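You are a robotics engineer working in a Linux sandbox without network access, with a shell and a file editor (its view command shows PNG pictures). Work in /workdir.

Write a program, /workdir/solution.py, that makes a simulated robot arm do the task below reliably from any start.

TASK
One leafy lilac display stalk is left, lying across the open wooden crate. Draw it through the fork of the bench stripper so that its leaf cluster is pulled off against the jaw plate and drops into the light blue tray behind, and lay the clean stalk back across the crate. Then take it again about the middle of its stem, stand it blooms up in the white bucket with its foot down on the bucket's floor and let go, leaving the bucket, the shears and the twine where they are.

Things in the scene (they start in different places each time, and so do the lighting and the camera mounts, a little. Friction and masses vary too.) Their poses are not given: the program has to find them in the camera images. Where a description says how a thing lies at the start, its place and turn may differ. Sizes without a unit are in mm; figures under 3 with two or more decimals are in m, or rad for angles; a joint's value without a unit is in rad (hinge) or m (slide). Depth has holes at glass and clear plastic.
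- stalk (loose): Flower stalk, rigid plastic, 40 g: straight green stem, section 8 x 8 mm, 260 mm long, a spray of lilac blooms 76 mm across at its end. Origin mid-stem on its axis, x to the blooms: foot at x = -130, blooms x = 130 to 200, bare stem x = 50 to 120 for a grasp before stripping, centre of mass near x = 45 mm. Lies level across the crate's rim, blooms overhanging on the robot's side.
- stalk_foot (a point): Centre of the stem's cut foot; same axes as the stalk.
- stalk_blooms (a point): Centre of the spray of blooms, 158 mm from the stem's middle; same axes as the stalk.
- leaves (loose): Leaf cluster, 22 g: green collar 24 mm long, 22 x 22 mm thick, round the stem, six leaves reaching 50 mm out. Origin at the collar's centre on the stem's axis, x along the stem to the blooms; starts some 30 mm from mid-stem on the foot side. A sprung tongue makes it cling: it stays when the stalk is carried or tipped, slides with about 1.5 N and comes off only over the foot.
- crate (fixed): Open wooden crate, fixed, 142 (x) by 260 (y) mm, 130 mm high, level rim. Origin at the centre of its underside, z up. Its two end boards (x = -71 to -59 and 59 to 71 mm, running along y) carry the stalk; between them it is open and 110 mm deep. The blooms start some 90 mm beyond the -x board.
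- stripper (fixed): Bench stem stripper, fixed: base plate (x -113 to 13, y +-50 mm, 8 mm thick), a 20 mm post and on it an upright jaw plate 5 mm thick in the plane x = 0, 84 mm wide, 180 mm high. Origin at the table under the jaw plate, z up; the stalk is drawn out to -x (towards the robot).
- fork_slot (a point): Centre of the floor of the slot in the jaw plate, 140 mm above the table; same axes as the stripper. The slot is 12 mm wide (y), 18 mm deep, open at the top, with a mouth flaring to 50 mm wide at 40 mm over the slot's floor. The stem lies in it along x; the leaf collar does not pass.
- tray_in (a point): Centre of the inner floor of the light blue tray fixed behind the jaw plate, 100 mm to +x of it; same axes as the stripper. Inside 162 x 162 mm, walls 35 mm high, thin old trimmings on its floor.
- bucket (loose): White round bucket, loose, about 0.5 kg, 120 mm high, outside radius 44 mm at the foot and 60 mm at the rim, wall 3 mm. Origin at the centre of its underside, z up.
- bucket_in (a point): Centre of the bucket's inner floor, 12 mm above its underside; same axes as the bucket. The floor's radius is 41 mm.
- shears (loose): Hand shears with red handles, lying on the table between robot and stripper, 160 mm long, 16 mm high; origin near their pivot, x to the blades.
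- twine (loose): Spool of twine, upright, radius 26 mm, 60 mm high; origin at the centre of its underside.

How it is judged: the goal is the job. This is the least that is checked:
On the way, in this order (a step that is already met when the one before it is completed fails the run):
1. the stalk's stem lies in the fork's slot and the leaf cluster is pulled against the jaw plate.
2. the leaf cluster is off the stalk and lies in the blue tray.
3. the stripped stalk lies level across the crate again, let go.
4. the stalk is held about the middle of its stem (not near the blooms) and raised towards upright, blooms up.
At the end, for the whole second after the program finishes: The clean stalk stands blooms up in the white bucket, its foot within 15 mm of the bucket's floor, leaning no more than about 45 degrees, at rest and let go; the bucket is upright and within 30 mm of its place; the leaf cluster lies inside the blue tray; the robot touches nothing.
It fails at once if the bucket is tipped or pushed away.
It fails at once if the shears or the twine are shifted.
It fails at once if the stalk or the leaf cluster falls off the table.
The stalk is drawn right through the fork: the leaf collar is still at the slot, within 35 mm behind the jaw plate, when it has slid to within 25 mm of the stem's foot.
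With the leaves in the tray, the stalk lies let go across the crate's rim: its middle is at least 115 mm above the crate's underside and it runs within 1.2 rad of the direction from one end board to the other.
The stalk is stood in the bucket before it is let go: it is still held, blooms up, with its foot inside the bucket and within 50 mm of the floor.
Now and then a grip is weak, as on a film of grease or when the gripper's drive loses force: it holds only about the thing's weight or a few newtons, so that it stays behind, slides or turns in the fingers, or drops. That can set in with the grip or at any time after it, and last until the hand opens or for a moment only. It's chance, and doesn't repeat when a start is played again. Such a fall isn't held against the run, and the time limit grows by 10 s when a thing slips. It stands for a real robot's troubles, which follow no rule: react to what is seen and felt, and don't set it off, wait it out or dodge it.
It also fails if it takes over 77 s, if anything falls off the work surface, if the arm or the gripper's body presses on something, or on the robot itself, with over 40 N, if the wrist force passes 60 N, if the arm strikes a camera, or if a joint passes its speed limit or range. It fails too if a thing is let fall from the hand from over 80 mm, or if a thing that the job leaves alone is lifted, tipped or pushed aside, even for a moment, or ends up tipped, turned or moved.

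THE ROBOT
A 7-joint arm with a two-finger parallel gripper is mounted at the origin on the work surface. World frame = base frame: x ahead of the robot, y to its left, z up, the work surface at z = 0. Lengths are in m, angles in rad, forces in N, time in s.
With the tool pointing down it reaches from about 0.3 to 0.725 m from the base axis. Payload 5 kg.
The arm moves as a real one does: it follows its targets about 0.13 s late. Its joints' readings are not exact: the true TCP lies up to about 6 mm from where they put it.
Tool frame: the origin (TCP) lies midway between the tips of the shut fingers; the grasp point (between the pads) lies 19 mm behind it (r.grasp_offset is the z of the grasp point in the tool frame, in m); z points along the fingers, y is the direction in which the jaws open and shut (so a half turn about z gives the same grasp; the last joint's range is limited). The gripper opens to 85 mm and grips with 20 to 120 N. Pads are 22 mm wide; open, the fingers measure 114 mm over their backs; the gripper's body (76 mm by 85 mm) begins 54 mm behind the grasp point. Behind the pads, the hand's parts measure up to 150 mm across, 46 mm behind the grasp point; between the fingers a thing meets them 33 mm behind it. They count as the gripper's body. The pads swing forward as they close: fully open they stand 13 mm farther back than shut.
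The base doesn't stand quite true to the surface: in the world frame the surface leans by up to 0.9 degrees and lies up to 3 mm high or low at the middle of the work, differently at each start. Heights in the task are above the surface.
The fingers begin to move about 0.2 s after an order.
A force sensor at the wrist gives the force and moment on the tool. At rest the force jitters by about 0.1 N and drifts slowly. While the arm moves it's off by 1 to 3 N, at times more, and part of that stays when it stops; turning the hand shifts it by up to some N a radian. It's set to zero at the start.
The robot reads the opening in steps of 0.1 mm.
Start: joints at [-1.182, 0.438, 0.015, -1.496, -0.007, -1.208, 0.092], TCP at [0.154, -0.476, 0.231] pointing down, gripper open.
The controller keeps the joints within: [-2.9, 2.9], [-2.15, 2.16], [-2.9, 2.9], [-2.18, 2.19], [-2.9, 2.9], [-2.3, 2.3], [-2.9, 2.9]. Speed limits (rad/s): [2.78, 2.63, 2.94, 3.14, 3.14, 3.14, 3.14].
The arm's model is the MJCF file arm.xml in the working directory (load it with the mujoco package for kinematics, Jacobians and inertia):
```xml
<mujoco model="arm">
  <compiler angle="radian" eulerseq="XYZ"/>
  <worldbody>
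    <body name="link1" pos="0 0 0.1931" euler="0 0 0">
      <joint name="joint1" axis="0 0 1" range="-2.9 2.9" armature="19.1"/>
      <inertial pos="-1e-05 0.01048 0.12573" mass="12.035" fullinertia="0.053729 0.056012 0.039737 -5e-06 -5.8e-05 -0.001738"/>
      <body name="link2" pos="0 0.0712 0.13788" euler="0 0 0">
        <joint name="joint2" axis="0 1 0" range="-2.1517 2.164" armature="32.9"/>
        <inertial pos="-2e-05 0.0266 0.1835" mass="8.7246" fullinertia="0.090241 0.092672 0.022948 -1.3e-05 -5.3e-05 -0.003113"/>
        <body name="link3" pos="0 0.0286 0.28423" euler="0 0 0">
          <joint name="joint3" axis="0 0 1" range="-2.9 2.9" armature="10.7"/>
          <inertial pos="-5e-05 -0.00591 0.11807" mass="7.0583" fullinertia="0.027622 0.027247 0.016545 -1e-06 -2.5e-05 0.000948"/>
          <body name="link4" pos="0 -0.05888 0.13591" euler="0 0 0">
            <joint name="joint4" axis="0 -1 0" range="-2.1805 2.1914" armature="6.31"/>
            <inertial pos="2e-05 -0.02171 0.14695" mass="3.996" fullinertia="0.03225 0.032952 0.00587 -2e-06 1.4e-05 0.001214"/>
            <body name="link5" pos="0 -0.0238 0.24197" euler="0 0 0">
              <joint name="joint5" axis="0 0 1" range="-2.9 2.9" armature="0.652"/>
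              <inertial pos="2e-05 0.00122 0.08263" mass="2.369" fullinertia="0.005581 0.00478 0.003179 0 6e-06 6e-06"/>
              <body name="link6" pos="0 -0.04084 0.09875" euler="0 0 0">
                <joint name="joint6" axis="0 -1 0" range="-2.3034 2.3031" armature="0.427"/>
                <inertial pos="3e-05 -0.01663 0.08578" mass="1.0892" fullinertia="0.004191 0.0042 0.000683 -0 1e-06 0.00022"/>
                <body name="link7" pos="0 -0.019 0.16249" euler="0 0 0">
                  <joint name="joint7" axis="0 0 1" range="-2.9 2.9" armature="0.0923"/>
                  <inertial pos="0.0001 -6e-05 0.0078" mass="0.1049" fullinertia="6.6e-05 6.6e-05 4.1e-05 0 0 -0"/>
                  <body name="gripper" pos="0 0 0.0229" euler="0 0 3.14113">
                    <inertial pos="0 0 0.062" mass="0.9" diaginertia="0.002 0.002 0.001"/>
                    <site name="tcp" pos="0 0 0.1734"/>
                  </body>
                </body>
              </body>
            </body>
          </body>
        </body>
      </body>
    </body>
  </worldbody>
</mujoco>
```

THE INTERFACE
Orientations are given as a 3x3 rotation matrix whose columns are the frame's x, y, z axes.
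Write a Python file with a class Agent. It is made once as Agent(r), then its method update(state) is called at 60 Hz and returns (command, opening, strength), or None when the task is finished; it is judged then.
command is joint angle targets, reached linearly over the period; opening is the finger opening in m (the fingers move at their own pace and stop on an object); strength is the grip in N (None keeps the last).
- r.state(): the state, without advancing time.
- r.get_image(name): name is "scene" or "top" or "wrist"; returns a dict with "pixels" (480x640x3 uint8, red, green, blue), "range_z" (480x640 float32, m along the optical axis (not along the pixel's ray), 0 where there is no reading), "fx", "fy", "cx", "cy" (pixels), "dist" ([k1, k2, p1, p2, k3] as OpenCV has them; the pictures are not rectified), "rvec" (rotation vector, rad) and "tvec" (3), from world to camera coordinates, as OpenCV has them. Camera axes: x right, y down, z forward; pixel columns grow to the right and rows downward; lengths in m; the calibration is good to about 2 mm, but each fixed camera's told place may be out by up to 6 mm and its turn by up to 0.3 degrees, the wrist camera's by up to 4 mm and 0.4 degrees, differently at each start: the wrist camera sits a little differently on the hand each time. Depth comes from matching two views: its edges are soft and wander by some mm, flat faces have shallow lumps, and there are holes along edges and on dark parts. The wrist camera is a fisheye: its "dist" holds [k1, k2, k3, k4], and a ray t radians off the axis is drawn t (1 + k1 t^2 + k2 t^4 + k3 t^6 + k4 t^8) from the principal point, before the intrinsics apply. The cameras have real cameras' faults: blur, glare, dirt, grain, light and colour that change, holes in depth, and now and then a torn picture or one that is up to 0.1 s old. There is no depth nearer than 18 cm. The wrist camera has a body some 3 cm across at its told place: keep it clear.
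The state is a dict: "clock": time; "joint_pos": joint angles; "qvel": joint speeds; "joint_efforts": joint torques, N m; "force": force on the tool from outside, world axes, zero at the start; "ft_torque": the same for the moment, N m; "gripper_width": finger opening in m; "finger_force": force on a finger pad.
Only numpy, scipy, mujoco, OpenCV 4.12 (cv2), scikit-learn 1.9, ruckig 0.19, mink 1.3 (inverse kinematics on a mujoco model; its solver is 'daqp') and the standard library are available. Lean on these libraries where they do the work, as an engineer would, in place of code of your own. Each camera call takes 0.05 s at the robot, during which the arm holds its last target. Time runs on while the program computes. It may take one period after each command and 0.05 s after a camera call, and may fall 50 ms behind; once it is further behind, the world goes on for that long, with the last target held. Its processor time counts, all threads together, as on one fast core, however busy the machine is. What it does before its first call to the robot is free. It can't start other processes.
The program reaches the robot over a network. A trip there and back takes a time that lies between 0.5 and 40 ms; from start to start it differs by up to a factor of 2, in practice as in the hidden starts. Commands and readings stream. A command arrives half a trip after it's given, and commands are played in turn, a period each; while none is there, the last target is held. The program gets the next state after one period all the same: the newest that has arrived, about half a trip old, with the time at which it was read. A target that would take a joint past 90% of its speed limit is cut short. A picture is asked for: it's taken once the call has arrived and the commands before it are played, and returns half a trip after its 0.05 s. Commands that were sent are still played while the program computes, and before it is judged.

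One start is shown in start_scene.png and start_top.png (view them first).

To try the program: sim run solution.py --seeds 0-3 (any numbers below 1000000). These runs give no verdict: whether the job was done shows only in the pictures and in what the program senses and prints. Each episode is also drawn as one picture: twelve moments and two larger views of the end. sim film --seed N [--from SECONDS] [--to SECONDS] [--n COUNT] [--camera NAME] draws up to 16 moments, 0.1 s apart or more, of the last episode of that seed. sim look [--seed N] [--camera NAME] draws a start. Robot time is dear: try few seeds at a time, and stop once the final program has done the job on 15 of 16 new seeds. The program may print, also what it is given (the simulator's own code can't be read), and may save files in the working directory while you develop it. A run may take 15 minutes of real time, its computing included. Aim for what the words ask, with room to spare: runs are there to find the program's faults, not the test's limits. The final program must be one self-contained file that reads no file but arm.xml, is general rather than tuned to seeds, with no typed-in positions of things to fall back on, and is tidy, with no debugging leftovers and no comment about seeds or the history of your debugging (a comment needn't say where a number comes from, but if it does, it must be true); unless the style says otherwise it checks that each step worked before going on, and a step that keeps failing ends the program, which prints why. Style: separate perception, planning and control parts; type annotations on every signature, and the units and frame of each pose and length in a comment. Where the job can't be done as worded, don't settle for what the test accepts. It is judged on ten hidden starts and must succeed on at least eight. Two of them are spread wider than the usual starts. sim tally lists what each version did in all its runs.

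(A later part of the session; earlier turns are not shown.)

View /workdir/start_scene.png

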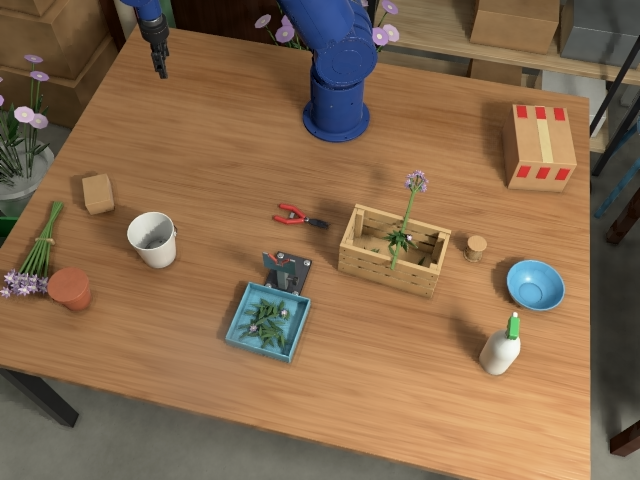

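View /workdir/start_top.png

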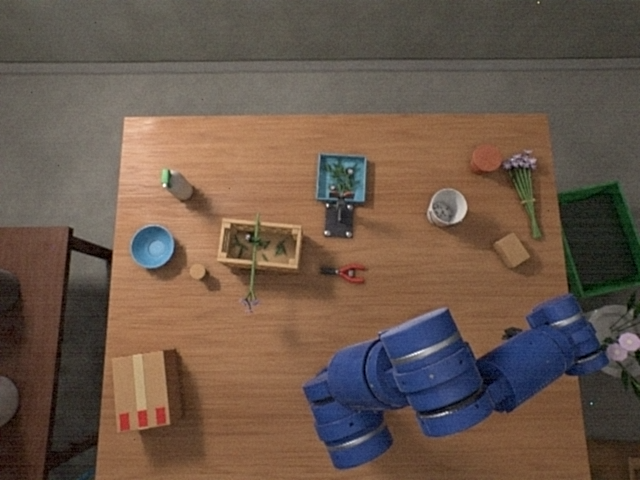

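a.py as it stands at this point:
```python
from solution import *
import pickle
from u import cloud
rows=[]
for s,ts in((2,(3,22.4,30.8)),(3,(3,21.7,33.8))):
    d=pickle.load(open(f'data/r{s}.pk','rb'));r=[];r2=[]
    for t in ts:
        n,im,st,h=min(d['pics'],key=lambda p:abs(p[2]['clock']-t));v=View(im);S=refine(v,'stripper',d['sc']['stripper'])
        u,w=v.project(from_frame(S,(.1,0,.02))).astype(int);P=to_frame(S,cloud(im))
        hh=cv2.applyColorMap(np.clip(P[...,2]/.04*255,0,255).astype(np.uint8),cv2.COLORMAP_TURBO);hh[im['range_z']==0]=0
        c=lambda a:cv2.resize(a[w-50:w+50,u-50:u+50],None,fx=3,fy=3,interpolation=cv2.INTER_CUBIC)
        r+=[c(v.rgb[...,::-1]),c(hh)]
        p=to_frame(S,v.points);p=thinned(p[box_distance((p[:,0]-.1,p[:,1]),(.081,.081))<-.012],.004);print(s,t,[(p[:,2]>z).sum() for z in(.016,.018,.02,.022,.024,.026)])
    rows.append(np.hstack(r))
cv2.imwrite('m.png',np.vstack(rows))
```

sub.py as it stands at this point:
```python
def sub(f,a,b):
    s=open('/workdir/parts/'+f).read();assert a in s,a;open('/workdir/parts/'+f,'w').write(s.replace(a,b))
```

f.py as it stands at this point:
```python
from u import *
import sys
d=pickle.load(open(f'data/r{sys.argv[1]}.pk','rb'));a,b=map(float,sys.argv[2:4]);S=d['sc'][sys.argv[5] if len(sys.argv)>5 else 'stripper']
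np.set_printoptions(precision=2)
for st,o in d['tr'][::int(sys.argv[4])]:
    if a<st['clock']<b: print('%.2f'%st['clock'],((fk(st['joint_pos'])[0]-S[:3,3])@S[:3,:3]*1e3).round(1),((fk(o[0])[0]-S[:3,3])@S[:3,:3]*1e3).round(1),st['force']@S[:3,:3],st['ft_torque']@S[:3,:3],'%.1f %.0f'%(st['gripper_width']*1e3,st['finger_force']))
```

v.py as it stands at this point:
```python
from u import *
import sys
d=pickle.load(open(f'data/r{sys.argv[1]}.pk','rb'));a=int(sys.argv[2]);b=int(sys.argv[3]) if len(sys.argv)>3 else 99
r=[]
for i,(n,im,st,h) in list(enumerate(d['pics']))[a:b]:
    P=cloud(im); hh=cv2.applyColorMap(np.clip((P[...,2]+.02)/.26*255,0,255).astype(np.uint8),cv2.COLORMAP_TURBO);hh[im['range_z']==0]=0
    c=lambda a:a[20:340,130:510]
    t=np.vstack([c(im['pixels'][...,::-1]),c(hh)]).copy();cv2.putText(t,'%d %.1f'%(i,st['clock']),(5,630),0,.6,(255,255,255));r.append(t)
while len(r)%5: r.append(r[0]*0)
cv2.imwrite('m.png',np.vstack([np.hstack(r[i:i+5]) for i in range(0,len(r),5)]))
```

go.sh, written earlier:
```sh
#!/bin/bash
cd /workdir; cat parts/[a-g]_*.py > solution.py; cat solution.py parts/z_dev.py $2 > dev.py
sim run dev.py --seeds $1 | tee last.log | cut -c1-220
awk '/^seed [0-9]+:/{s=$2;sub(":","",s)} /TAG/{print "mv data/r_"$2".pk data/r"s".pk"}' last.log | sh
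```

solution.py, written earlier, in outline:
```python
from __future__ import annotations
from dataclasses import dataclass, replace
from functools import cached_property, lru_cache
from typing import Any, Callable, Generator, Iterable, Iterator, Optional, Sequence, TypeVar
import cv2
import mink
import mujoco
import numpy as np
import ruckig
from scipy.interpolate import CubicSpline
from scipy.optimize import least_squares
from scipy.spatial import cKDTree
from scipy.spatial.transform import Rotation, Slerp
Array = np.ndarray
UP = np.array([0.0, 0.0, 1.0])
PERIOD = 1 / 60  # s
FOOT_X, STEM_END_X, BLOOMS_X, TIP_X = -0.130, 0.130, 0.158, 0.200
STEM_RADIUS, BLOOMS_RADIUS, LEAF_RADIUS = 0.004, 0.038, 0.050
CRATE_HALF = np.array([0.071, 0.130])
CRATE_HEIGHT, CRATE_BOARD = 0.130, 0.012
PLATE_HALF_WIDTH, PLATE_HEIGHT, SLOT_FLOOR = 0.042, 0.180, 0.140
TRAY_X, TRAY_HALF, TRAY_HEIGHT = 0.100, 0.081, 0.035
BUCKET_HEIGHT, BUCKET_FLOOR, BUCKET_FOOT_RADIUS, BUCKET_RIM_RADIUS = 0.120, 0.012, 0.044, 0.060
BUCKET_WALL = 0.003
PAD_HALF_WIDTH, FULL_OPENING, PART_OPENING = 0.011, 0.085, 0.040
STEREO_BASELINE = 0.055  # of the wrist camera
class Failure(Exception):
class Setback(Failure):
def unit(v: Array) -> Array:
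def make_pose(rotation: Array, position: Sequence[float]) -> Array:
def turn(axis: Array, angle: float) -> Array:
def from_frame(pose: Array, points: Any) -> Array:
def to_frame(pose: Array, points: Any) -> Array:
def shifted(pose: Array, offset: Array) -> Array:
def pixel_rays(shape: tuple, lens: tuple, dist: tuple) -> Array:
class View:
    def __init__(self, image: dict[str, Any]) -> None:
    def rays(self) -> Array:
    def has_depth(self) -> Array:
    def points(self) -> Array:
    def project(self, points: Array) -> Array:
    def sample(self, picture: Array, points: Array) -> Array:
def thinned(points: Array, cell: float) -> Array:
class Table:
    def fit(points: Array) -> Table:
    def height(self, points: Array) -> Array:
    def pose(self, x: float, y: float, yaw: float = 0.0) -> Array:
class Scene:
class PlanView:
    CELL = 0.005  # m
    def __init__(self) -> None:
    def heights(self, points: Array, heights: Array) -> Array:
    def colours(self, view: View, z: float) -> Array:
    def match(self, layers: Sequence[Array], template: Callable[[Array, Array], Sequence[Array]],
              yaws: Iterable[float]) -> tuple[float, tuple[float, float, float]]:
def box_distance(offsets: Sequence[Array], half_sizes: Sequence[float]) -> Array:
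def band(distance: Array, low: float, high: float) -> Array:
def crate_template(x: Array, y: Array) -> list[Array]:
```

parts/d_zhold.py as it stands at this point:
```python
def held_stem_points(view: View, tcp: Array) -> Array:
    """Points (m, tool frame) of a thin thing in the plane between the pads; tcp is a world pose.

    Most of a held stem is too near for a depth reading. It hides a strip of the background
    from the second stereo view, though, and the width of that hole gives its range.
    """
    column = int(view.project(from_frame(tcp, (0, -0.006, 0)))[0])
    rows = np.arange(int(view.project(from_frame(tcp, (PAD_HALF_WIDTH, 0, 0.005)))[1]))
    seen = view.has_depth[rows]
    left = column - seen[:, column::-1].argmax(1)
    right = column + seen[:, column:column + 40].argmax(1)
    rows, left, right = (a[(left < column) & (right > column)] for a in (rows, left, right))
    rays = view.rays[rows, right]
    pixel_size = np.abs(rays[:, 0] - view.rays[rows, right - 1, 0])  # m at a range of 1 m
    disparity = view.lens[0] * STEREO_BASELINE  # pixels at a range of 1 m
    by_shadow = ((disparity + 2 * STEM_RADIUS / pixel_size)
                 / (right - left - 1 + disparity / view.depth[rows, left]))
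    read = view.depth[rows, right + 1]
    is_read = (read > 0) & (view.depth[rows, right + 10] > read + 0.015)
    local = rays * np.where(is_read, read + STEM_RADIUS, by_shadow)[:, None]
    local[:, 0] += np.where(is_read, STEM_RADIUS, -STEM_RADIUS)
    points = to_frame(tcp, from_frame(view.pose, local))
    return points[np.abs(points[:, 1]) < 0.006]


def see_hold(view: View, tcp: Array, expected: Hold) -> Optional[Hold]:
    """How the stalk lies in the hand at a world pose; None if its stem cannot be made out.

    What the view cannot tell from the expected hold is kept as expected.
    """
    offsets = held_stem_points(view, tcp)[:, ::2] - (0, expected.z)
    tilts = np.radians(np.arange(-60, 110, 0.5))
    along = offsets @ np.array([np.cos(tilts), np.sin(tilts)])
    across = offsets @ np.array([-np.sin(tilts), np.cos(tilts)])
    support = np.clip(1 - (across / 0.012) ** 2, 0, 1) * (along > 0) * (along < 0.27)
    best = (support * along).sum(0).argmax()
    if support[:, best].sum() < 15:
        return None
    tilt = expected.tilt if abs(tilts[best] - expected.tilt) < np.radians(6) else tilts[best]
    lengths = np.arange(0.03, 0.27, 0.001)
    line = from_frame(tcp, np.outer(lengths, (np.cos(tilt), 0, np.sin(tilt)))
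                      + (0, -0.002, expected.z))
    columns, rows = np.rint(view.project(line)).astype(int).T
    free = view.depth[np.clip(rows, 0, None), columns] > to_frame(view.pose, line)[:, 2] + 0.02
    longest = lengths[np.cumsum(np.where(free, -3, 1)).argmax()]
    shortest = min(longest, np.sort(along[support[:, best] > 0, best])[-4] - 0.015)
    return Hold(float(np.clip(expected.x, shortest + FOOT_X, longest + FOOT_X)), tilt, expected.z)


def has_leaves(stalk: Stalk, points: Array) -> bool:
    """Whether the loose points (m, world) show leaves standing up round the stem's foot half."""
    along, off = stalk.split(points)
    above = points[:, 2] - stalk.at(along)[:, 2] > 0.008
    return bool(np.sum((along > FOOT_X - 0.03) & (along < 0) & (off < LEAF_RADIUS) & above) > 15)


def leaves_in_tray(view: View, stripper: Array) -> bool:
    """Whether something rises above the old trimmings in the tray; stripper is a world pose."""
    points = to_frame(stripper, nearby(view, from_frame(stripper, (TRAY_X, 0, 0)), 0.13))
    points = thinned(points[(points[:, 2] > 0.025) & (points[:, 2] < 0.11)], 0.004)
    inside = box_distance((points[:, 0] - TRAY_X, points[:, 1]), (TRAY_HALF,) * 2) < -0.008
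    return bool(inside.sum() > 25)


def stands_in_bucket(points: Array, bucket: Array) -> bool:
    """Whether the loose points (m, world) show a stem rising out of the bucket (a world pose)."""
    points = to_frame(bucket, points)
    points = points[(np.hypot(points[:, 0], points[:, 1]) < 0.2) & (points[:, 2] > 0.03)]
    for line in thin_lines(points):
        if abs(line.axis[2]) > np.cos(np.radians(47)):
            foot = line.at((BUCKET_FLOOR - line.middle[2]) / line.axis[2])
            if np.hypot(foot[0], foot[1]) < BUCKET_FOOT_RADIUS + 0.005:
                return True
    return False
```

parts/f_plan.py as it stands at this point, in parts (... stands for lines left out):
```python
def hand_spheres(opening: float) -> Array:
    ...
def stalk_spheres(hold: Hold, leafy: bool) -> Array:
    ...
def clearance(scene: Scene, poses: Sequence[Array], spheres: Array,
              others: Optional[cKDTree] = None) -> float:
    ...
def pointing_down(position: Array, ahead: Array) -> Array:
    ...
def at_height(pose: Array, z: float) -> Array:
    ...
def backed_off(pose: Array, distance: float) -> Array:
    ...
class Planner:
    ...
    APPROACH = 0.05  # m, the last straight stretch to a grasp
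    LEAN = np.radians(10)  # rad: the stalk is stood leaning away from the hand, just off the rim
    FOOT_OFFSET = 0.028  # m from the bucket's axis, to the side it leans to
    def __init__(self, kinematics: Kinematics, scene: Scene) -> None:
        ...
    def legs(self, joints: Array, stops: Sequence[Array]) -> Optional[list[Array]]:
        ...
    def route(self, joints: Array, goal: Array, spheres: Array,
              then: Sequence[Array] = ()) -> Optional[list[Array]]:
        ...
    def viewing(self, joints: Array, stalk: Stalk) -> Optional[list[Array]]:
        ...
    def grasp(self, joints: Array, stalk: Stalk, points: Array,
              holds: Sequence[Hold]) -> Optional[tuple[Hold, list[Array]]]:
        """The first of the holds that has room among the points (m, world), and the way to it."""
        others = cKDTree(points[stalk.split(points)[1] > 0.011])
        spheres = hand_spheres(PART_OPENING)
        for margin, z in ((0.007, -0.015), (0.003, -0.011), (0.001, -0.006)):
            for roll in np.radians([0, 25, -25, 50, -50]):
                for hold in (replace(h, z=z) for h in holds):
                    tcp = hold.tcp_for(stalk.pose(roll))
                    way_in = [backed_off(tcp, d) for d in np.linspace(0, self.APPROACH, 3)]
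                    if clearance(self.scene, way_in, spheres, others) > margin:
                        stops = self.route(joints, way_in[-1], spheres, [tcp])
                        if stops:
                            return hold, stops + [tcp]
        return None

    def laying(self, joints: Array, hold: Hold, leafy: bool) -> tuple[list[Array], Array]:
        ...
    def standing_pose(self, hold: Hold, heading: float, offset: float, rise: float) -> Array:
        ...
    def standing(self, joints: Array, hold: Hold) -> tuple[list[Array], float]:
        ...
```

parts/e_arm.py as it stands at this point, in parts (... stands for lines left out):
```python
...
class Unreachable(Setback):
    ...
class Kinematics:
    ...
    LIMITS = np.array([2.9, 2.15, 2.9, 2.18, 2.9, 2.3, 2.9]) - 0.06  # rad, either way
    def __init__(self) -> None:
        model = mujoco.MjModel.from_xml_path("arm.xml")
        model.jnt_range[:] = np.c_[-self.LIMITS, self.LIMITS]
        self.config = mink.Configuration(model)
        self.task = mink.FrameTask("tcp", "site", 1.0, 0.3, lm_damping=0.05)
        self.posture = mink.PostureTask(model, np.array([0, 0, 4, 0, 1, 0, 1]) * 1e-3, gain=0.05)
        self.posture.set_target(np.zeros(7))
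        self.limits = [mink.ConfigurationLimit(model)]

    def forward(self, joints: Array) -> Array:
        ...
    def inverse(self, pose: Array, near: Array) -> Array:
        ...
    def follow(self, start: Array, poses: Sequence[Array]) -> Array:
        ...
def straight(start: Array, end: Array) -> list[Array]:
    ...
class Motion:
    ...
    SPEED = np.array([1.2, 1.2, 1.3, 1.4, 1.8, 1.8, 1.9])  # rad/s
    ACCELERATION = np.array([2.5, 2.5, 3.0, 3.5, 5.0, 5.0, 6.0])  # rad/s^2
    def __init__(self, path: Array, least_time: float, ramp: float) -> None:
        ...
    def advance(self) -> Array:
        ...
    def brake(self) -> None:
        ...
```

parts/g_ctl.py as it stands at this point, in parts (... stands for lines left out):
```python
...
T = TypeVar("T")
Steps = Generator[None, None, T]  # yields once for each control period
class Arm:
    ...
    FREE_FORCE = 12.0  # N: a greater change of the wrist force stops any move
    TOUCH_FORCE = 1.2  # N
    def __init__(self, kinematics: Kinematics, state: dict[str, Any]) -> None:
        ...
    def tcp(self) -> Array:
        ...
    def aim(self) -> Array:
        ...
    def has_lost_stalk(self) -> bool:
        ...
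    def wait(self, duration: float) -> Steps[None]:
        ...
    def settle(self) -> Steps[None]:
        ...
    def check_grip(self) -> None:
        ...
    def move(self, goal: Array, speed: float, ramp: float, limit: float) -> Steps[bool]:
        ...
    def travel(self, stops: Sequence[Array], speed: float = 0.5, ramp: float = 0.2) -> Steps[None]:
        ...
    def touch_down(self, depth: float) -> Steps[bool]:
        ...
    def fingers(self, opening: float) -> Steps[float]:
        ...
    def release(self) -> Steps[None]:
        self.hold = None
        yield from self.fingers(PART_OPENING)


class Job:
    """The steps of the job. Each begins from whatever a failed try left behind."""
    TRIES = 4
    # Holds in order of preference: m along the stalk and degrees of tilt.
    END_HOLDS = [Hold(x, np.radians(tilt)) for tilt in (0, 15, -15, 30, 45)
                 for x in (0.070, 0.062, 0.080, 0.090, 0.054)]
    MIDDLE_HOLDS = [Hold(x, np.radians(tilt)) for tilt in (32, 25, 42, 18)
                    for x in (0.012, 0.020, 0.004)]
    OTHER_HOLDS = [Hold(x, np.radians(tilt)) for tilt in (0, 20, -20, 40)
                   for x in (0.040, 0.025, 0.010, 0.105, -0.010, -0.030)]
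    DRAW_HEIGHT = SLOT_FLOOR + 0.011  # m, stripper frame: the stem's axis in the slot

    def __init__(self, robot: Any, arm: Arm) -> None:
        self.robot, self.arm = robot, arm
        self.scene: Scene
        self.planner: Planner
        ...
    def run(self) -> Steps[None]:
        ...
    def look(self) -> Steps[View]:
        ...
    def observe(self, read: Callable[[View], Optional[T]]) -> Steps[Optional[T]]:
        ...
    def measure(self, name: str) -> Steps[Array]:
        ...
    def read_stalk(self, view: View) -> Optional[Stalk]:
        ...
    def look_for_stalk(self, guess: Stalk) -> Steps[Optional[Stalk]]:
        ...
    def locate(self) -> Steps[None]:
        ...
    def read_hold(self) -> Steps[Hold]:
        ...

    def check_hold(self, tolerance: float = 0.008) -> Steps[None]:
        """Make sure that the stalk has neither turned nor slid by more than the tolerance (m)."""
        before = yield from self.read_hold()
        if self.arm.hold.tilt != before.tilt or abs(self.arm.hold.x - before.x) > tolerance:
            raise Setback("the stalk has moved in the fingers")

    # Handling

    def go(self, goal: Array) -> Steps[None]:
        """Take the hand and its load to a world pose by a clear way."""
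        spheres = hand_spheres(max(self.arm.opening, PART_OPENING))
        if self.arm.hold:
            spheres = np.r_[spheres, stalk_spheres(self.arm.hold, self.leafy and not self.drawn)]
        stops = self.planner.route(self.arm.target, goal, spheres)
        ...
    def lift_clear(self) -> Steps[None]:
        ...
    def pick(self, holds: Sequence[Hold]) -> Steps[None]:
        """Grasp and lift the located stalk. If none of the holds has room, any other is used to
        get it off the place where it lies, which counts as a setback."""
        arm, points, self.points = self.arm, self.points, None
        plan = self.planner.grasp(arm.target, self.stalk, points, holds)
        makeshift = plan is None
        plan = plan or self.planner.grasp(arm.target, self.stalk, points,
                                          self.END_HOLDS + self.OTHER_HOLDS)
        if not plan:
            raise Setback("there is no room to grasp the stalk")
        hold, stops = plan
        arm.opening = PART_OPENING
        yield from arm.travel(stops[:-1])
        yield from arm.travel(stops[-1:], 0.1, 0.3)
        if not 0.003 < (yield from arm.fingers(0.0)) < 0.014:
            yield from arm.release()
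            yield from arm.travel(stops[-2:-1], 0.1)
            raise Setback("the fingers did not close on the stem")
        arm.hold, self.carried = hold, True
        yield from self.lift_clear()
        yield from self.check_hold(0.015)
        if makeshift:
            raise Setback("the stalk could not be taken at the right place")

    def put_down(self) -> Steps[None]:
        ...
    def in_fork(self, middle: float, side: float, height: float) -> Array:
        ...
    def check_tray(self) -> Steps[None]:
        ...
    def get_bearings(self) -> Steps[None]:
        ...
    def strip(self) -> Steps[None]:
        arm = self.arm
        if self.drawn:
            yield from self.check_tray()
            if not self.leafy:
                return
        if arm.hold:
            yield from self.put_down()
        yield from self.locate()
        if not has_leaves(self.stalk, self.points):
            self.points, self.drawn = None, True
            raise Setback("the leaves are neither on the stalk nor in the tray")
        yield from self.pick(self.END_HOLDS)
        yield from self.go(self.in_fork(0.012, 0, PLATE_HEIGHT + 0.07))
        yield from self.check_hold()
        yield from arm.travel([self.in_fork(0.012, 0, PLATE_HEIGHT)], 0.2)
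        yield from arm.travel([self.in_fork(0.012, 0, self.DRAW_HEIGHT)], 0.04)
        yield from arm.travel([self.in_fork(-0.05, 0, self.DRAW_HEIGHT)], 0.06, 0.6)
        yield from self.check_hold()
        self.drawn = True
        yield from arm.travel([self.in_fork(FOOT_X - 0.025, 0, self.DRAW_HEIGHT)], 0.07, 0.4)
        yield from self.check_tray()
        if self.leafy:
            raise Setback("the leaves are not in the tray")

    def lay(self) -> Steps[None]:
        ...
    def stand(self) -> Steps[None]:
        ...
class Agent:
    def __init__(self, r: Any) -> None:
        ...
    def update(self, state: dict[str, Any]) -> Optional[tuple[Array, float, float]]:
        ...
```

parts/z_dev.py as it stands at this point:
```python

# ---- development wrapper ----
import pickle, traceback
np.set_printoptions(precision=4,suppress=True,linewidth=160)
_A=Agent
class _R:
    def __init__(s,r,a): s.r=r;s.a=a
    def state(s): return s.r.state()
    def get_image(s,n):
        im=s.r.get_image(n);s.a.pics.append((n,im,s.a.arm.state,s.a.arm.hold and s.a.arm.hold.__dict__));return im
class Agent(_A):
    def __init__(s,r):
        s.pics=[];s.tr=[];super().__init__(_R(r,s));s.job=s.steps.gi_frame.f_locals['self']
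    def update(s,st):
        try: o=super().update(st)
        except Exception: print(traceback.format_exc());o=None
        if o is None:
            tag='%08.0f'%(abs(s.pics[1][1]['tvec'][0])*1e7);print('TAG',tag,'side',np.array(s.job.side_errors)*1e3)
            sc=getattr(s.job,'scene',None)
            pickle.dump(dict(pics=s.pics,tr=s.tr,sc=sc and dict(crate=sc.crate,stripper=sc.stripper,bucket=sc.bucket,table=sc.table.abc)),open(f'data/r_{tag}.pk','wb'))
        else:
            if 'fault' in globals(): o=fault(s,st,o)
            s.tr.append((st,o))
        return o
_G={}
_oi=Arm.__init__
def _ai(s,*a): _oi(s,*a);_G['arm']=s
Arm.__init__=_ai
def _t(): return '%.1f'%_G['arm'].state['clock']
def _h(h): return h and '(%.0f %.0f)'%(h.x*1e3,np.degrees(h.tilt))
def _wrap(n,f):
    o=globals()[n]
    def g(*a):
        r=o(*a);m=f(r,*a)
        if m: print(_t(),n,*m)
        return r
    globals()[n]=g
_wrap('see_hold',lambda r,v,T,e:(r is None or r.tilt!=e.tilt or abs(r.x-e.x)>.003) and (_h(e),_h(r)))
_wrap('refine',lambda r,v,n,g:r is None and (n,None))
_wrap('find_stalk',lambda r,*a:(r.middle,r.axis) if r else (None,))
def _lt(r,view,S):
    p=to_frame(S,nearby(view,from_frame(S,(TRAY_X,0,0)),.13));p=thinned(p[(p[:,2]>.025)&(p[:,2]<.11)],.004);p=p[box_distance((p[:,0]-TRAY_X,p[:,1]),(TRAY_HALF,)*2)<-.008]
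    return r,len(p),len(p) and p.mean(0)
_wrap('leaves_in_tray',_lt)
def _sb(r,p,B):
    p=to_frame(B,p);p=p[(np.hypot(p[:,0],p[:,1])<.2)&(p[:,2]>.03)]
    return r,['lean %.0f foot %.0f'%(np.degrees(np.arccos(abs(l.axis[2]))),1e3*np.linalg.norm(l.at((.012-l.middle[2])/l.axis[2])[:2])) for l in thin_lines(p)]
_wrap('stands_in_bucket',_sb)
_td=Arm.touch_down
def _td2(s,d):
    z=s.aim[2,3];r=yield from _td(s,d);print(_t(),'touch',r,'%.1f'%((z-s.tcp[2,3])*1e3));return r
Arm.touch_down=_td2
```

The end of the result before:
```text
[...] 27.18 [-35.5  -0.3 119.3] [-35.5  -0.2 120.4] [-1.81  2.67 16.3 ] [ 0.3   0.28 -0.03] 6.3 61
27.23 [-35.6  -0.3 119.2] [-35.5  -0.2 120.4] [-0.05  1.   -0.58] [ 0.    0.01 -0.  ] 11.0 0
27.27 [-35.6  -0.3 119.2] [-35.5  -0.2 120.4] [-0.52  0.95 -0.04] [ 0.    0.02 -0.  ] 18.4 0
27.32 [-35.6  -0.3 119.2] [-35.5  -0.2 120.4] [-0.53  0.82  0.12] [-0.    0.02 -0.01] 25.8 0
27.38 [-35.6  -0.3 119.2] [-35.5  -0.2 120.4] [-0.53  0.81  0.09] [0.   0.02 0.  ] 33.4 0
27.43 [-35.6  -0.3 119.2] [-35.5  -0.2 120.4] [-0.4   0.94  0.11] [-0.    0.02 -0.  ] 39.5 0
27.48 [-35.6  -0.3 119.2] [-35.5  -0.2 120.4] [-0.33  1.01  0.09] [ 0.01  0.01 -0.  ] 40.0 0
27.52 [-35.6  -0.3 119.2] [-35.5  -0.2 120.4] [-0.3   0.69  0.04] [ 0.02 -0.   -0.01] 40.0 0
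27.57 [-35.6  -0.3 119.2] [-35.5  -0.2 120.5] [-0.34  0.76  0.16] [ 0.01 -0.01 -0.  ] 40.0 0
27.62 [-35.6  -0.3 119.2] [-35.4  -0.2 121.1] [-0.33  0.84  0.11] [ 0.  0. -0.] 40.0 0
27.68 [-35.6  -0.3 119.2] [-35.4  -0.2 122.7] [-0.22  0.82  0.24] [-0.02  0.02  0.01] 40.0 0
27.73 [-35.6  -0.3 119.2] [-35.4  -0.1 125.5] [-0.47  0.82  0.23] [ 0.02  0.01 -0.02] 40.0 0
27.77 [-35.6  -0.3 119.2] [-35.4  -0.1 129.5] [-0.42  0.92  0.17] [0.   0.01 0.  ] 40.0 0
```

```bash
cd /workdir; cat > a.py <<'E'
from solution import *
import pickle
np.set_printoptions(precision=3,suppress=True,linewidth=160)
for s in (2,3):
    d=pickle.load(open(f'data/r{s}.pk','rb'));P=d['pics']
    sc=survey([View(P[0][1]),View(P[1][1])]);j=Job(None,None);j.scene=sc;st=j.read_stalk(View(P[4][1]))
    L=to_frame(st.pose(),j.points);o=np.hypot(L[:,1],L[:,2])
    print(s,to_frame(sc.crate,st.middle),L[(o>.011)&(o<.045)&(L[:,0]>.0)&(L[:,0]<.12)])
    for h in Job.END_HOLDS[:5]: print(h.x,clearance(sc,[h.tcp_for(st.pose())],hand_spheres(.04),cKDTree(j.points[o>.011])))
E
python3 a.py
```

```text
2 [-0.033  0.005  0.134] [[ 0.059  0.002 -0.029]
 [ 0.056  0.003 -0.012]
 [ 0.002  0.004 -0.016]]
0.07 0.005294395821169592
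0.062 0.001241029230311828
0.08 0.014229008285908788
0.09 0.02387100507422943
0.054 0.0025141543495099594
3 [-0.035 -0.008  0.134] [[ 0.083  0.003 -0.014]
 [ 0.058  0.003 -0.019]
 [ 0.057  0.002 -0.044]
 [ 0.057  0.003 -0.021]
 [ 0.051  0.003 -0.015]
 [ 0.049  0.003 -0.014]
 [ 0.01   0.003 -0.015]]
0.07 0.0047187727495753866
0.062 0.0044853979120407445
0.08 0.0027680193296424453
0.09 0.002152944022997586
0.054 0.002243548850846846
```

```bash
cd /workdir; python3 - <<'E'
from sub import sub
sub('d_stalk.py','''> 0.004]
    return points
''','''> 0.004]
    return points[cKDTree(points).query(points, 4)[0][:, -1] < 0.009]
''')
sub('f_plan.py','''        others = cKDTree(points[stalk.split(points)[1] > 0.011])
''','''        x, y, z = to_frame(stalk.pose(), points).T
        stem = (np.abs(x) < STEM_END_X) & (np.abs(y) < 0.008) & (z < 0.011)  # and its depth smear
        others = cKDTree(points[~stem])
''')
sub('f_plan.py','''        for margin, z in ((0.007, -0.015), (0.003, -0.011), (0.001, -0.006)):
            for roll in np.radians([0, 25, -25, 50, -50]):
''','''        demands = ((0.006, -0.015, 0.03, [0]), (0.003, -0.011, 0.0, [0, 25, -25]),
                   (0.001, -0.006, -0.01, [0, 25, -25, 50, -50]))
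        for margin, z, joint_room, rolls in demands:  # m, m (tool frame), rad, degrees
            for roll in np.radians(rolls):
''')
sub('f_plan.py','''                        if stops:
                            return hold, stops + [tcp]
''','''                        if stops and np.all(np.abs(self.legs(joints, stops + [tcp])[-1])
                                            < Kinematics.LIMITS - joint_room):
                            return hold, stops + [tcp]
''')
sub('e_arm.py','np.array([0, 0, 4, 0, 1, 0, 1]) * 1e-3, gain=0.05','np.array([0, 0, 0.02, 0, 0, 0, 0]), gain=0.03')
sub('d_zhold.py','''    points = to_frame(stripper, nearby(view, from_frame(stripper, (TRAY_X, 0, 0)), 0.13))
    points = thinned(points[(points[:, 2] > 0.025) & (points[:, 2] < 0.11)], 0.004)
    inside = box_distance((points[:, 0] - TRAY_X, points[:, 1]), (TRAY_HALF,) * 2) < -0.008
    return bool(inside.sum() > 25)''','''    seen = refine(view, "stripper", stripper)
    stripper = stripper if seen is None else seen
    points = to_frame(stripper, nearby(view, from_frame(stripper, (TRAY_X, 0, 0)), 0.13))
    points = thinned(points[(points[:, 2] > 0.021) & (points[:, 2] < 0.11)], 0.004)
    inside = box_distance((points[:, 0] - TRAY_X, points[:, 1]), (TRAY_HALF,) * 2) < -0.012
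    return bool(inside.sum() > 20)''')
sub('g_ctl.py','''for tilt in (0, 15, -15, 30, 45)
                 for x in (0.070, 0.062, 0.080, 0.090, 0.054)]''','''for tilt in (0, 12, -12)
                 for x in (0.070, 0.076, 0.062, 0.083, 0.090, 0.054)]''')
sub('g_ctl.py','''for tilt in (0, 20, -20, 40)
                   for x in (0.040, 0.025, 0.010, 0.105, -0.010, -0.030)]''','''for tilt in (0, 25, -25, 45)
                   for x in (0.045, 0.060, 0.030, 0.075, 0.015, 0.090, 0.0, 0.105, -0.020, -0.060)]''')
sub('g_ctl.py','''    # Handling
''','''    def check_firm(self) -> None:
        if self.arm.state["finger_force"] < 0.25 * self.arm.strength:
            raise Setback("the grip is weak")

    # Handling
''')
sub('g_ctl.py','''        yield from self.check_hold(0.015)
''','''        yield from self.check_hold(0.015)
        self.check_firm()
''')
sub('g_ctl.py','''+ 0.07))
        yield from self.check_hold()
''','''+ 0.07))
        yield from self.check_hold()
        self.check_firm()
''')
sub('z_dev.py','p[:,2]>.025','p[:,2]>.021')
sub('z_dev.py','<-.008','<-.012')
E
./go.sh 0-3
```

```text
seed 0: ran (39.58 s, 0.66 s of it while the program computed)
  peaks (forces smoothed over 0.04 s; joint_speed as a share of its limit): {'wrist_N': 18.94, 'joint_speed': 0.51}
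  printed:
    4.9 find_stalk [ 0.5781 -0.1927  0.1389] [-0.9689  0.2475 -0.0066]
    18.5 leaves_in_tray True 47 [0.1384 0.0033 0.0232]
    22.9 touch True 3.0
    25.1 find_stalk [ 0.624  -0.2291  0.1379] [-0.9462  0.3236 -0.0076]
    35.1 touch True 4.5
    38.2 stands_in_bucket True ['lean 40 foot 46']
    Done: the clean stalk stands in the bucket
    TAG 00751395 side [2.875 2.875 3.25  3.    3.    2.875]
seed 1: ran (44.02 s, 0.73 s of it while the program computed)
  peaks (forces smoothed over 0.04 s; joint_speed as a share of its limit): {'wrist_N': 10.01, 'joint_speed': 0.49}
  printed:
    4.4 find_stalk [0.5083 0.2981 0.1392] [-0.9629 -0.2696  0.0082]
    17.5 leaves_in_tray True 53 [0.1421 0.0043 0.0235]
    21.3 touch True 3.8
    23.5 find_stalk [0.585  0.3069 0.1378] [-0.9477 -0.319   0.0046]
    27.4 s, standing the stalk in the bucket: the stalk slipped out of the fingers; trying again
    28.9 find_stalk [0.5823 0.3028 0.1383] [-0.9463 -0.3232  0.0077]
    39.5 touch True 6.2
    42.6 stands_in_bucket True ['lean 40 foot 44', 'lean 64 foot 144']
    Done: the clean stalk stands in the bucket
    TAG 00996364 side [-1.    -1.375 -1.125 -0.875 -0.875 -0.875 -0.875]
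seed 2: ran (39.88 s, 0.65 s of it while the program computed)
  peaks (forces smoothed over 0.04 s; joint_speed as a share of its limit): {'wrist_N': 17.1, 'joint_speed': 0.45}
  printed:
    4.7 find_stalk [ 0.537  -0.2999  0.1336] [-0.952   0.3059 -0.006 ]
    18.3 leaves_in_tray True 51 [ 0.1389 -0.0034  0.0239]
    22.6 touch True 3.1
    24.8 find_stalk [ 0.5923 -0.3205  0.1334] [-0.9582  0.286  -0.0103]
    35.4 touch True 7.9
    38.5 stands_in_bucket True ['lean 41 foot 48']
    Done: the clean stalk stands in the bucket
    TAG 01087918 side [2.25  2.    2.375 2.5   2.    2.   ]
seed 3: ran (40.48 s, 0.77 s of it while the program computed)
  peaks (forces smoothed over 0.04 s; joint_speed as a share of its limit): {'wrist_N': 15.76, 'joint_speed': 0.45}
  printed:
    4.7 find_stalk [0.4413 0.355  0.1365] [-0.9991 -0.0411 -0.0141]
    18.5 leaves_in_tray True 41 [0.1315 0.0057 0.0236]
    22.3 touch True 3.6
    24.5 find_stalk [0.511  0.3657 0.1375] [-0.998  -0.061  -0.0171]
    35.9 touch True 9.1
    39.0 stands_in_bucket True ['lean 40 foot 43']
    Done: the clean stalk stands in the bucket
    TAG 00767856 side [1.5   1.375 1.375 1.375 1.25  1.25 ]
seed 0 drawn, picture: /workdir/pics/film_23_0.png
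seed 1 drawn, picture: /workdir/pics/film_23_1.png
seed 2 drawn, picture: /workdir/pics/film_23_2.png
seed 3 drawn, picture: /workdir/pics/film_23_3.png
4 run
```

```bash
cd /workdir; sim film --seed 2 --from 35.0 --to 37.2 --n 12 --camera wrist; sim film --seed 2 --from 35.0 --to 37.2 --n 12 --camera scene; python3 f.py 2 32 37 8 bucket; python3 v.py 2 14; ls -t pics | head -2
```

View /workdir/pics/film_23_2.png

View /workdir/m.png

```text
picture: /workdir/pics/part_0_2.png
picture: /workdir/pics/part_1_2.png
32.08 [ 25.4 -19.1 326.1] [ 27.5 -21.2 314.1] [-2.23  0.53 -1.23] [0.4  0.38 0.06] 6.5 59
32.22 [ 26.7 -19.1 318. ] [ 29.1 -22.8 301.3] [-2.08  0.95 -0.68] [0.39 0.39 0.04] 6.5 59
32.35 [ 27.4 -19.6 303.7] [ 31.  -24.7 285.8] [-1.99  1.48 -0.5 ] [0.39 0.4  0.03] 6.5 59
32.48 [ 29.5 -21.7 288.4] [ 33.  -26.6 270. ] [-2.5   0.35 -0.99] [0.41 0.4  0.04] 6.5 59
32.62 [ 32.2 -25.9 273.4] [ 34.9 -28.5 254.3] [-2.67  0.01 -1.1 ] [0.41 0.42 0.04] 6.5 59
32.75 [ 34.4 -28.  257.8] [ 36.9 -30.5 238.5] [-2.48  0.21 -1.04] [0.4  0.41 0.03] 6.5 59
32.88 [ 36.3 -29.7 242.2] [ 38.9 -32.4 222.8] [-3.28  0.6  -2.09] [0.4  0.42 0.03] 6.5 59
33.02 [ 38.4 -31.8 226.5] [ 40.8 -34.3 207. ] [-2.39  0.63 -1.14] [0.43 0.41 0.02] 6.5 59
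33.15 [ 40.4 -33.8 210.8] [ 42.8 -36.2 191.2] [-2.59  0.16 -0.77] [0.43 0.4  0.04] 6.5 59
33.28 [ 42.3 -35.7 195. ] [ 44.7 -38.1 175.9] [-2.06  0.84 -2.2 ] [0.42 0.41 0.03] 6.5 59
33.42 [ 44.2 -37.7 179.5] [ 46.2 -39.6 163.6] [-2.14  0.47 -1.15] [0.42 0.38 0.03] 6.5 59
33.55 [ 45.8 -39.5 166. ] [ 47.3 -40.6 155.5] [-2.88  0.39 -0.93] [0.43 0.4  0.02] 6.5 59
33.68 [ 46.9 -40.7 156.8] [ 47.7 -41.1 151.7] [-2.88  0.44 -1.72] [0.43 0.41 0.03] 6.5 59
33.82 [ 47.5 -41.1 152.3] [ 47.8 -41.1 151.2] [-2.59  0.64 -1.47] [0.41 0.4  0.03] 6.5 59
33.95 [ 47.8 -41.1 151.4] [ 47.8 -41.1 151.2] [-2.4   0.36 -1.11] [0.41 0.38 0.03] 6.5 59
34.08 [ 47.8 -41.  151.4] [ 47.8 -41.2 150.8] [-2.33  0.61 -1.19] [0.42 0.4  0.03] 6.5 59
34.22 [ 47.9 -40.8 151.4] [ 47.8 -41.2 149.8] [-2.22  0.7  -1.37] [0.41 0.4  0.03] 6.5 59
34.35 [ 48.  -40.7 150.8] [ 47.8 -41.2 148.9] [-2.47  0.76 -0.56] [0.39 0.37 0.03] 6.5 59
34.48 [ 47.7 -41.1 149. ] [ 47.8 -41.2 148. ] [-2.43  0.51 -1.45] [0.42 0.39 0.05] 6.5 59
34.62 [ 47.6 -41.1 147.7] [ 47.7 -41.3 147. ] [-2.62  0.85 -1.44] [0.44 0.39 0.05] 6.5 59
34.75 [ 47.9 -41.8 147.4] [ 47.7 -41.3 146.1] [-2.33  0.53 -1.19] [0.41 0.37 0.02] 6.5 59
34.88 [ 48.1 -41.8 146.7] [ 47.7 -41.3 145.2] [-2.56  0.56 -1.08] [0.43 0.38 0.04] 6.5 59
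35.02 [ 48.  -41.8 145.6] [ 47.7 -41.4 144.2] [-2.72  0.59 -1.5 ] [0.41 0.39 0.03] 6.5 59
35.15 [ 47.8 -41.8 144.5] [ 47.7 -41.4 143.3] [-2.46  0.33 -1.27] [0.41 0.4  0.03] 6.5 59
35.28 [ 48.  -41.7 143.7] [ 47.7 -41.4 142.4] [-2.15  0.36 -0.83] [0.4  0.37 0.02] 6.5 59
35.42 [ 48.1 -41.9 143.2] [ 47.7 -41.4 144.1] [-2.26  0.29  4.63] [-0.22 -0.13  0.02] 6.5 59
35.55 [ 48.1 -41.8 143.3] [ 47.7 -41.4 144.1] [-2.12  0.1   4.53] [-0.2  -0.11  0.04] 6.5 59
35.68 [ 48.1 -41.8 143.2] [ 47.7 -41.4 144.1] [-2.08  0.66 -0.42] [0.35 0.34 0.03] 13.7 0
35.82 [ 48.1 -41.8 143.2] [ 47.7 -41.4 144.1] [-2.38  0.56 -0.7 ] [0.37 0.34 0.03] 33.6 0
35.95 [ 48.1 -41.8 143.2] [ 47.7 -41.4 144.1] [-2.2   0.5  -0.86] [0.38 0.35 0.04] 40.0 0
36.08 [ 48.1 -41.8 143.2] [ 47.4 -41.  144.5] [-2.32  0.6  -0.85] [0.37 0.35 0.05] 40.0 0
36.22 [ 48.1 -41.8 143.2] [ 45.  -38.3 147.8] [-2.14  0.64 -0.9 ] [0.37 0.34 0.04] 40.0 0
36.35 [ 46.5 -41.5 142.2] [ 40.  -32.7 154.6] [-2.08  0.5  -1.32] [0.4  0.33 0.04] 40.0 0
36.48 [ 40.5 -37.9 147.4] [ 32.6 -24.4 164.5] [-2.71 -0.47 -1.05] [0.38 0.35 0.01] 40.0 0
36.62 [ 34.1 -26.8 159.9] [ 24.7 -15.6 175.1] [-2.56  0.77 -0.76] [0.37 0.35 0.02] 40.0 0
36.75 [ 26.6 -17.1 172.9] [ 18.2  -8.4 183.8] [-3.04  0.3  -0.16] [0.36 0.33 0.02] 40.0 0
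36.88 [ 19.6  -8.9 182.2] [ 14.3  -4.  189. ] [-1.95  0.44 -0.86] [0.36 0.34 0.05] 40.0 0
part_1_2.png
part_0_2.png
```

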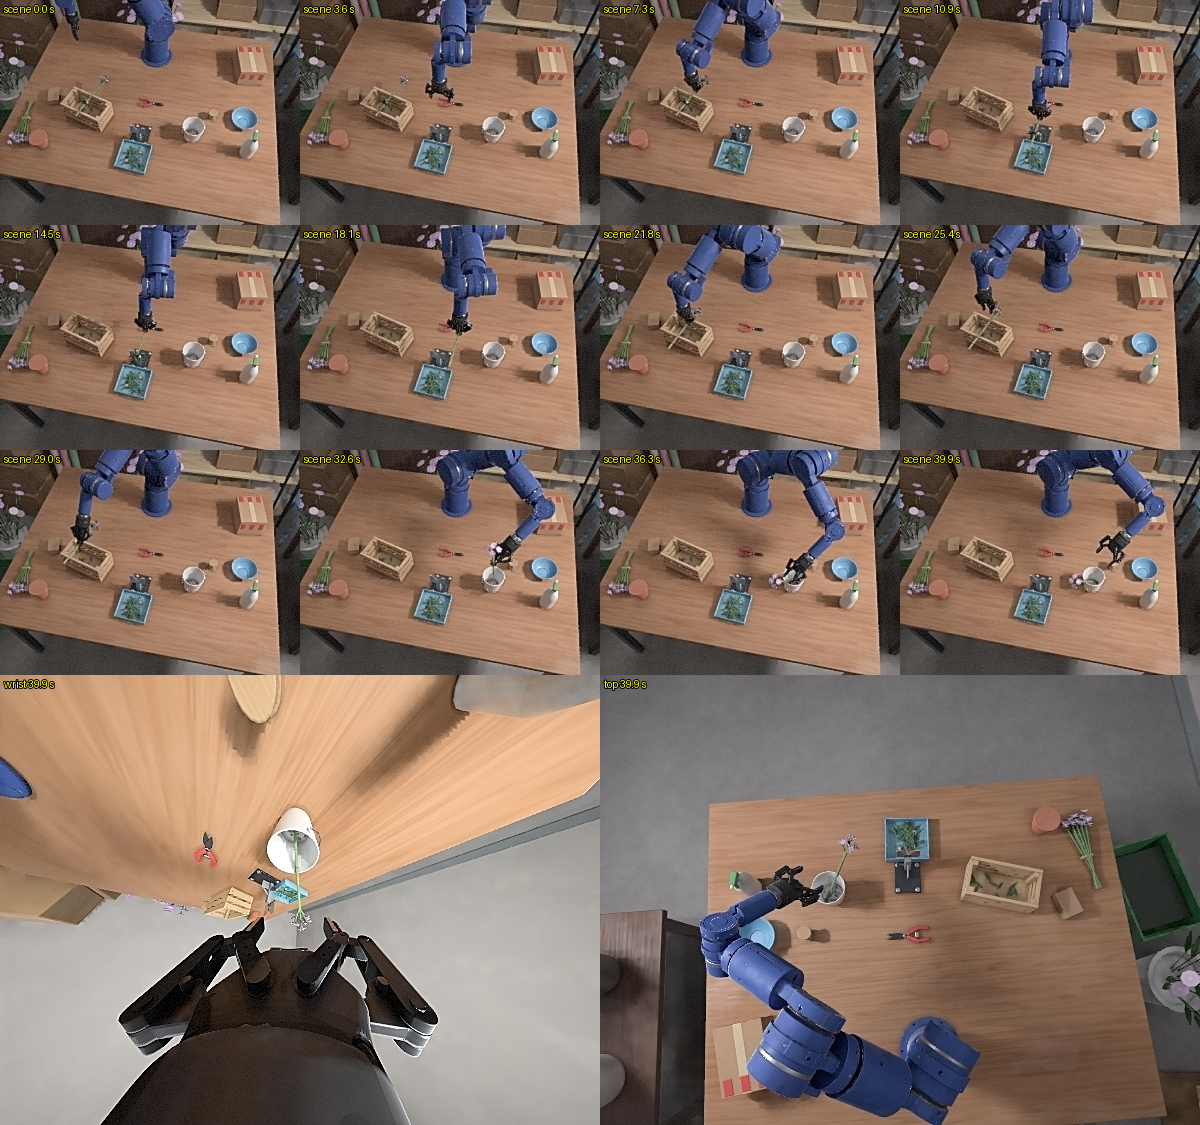

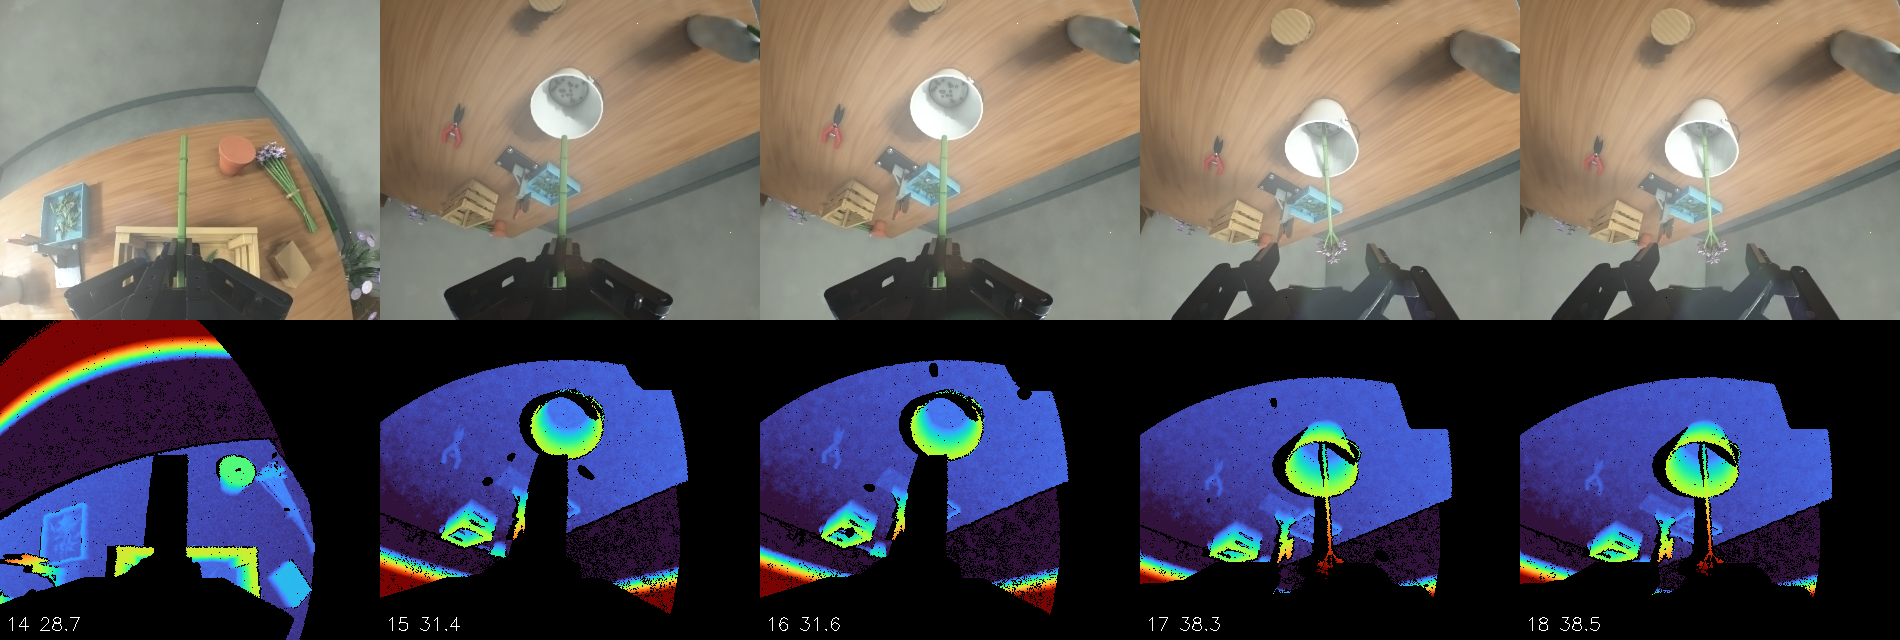

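View /workdir/pics/part_0_2.png

View /workdir/pics/part_1_2.png

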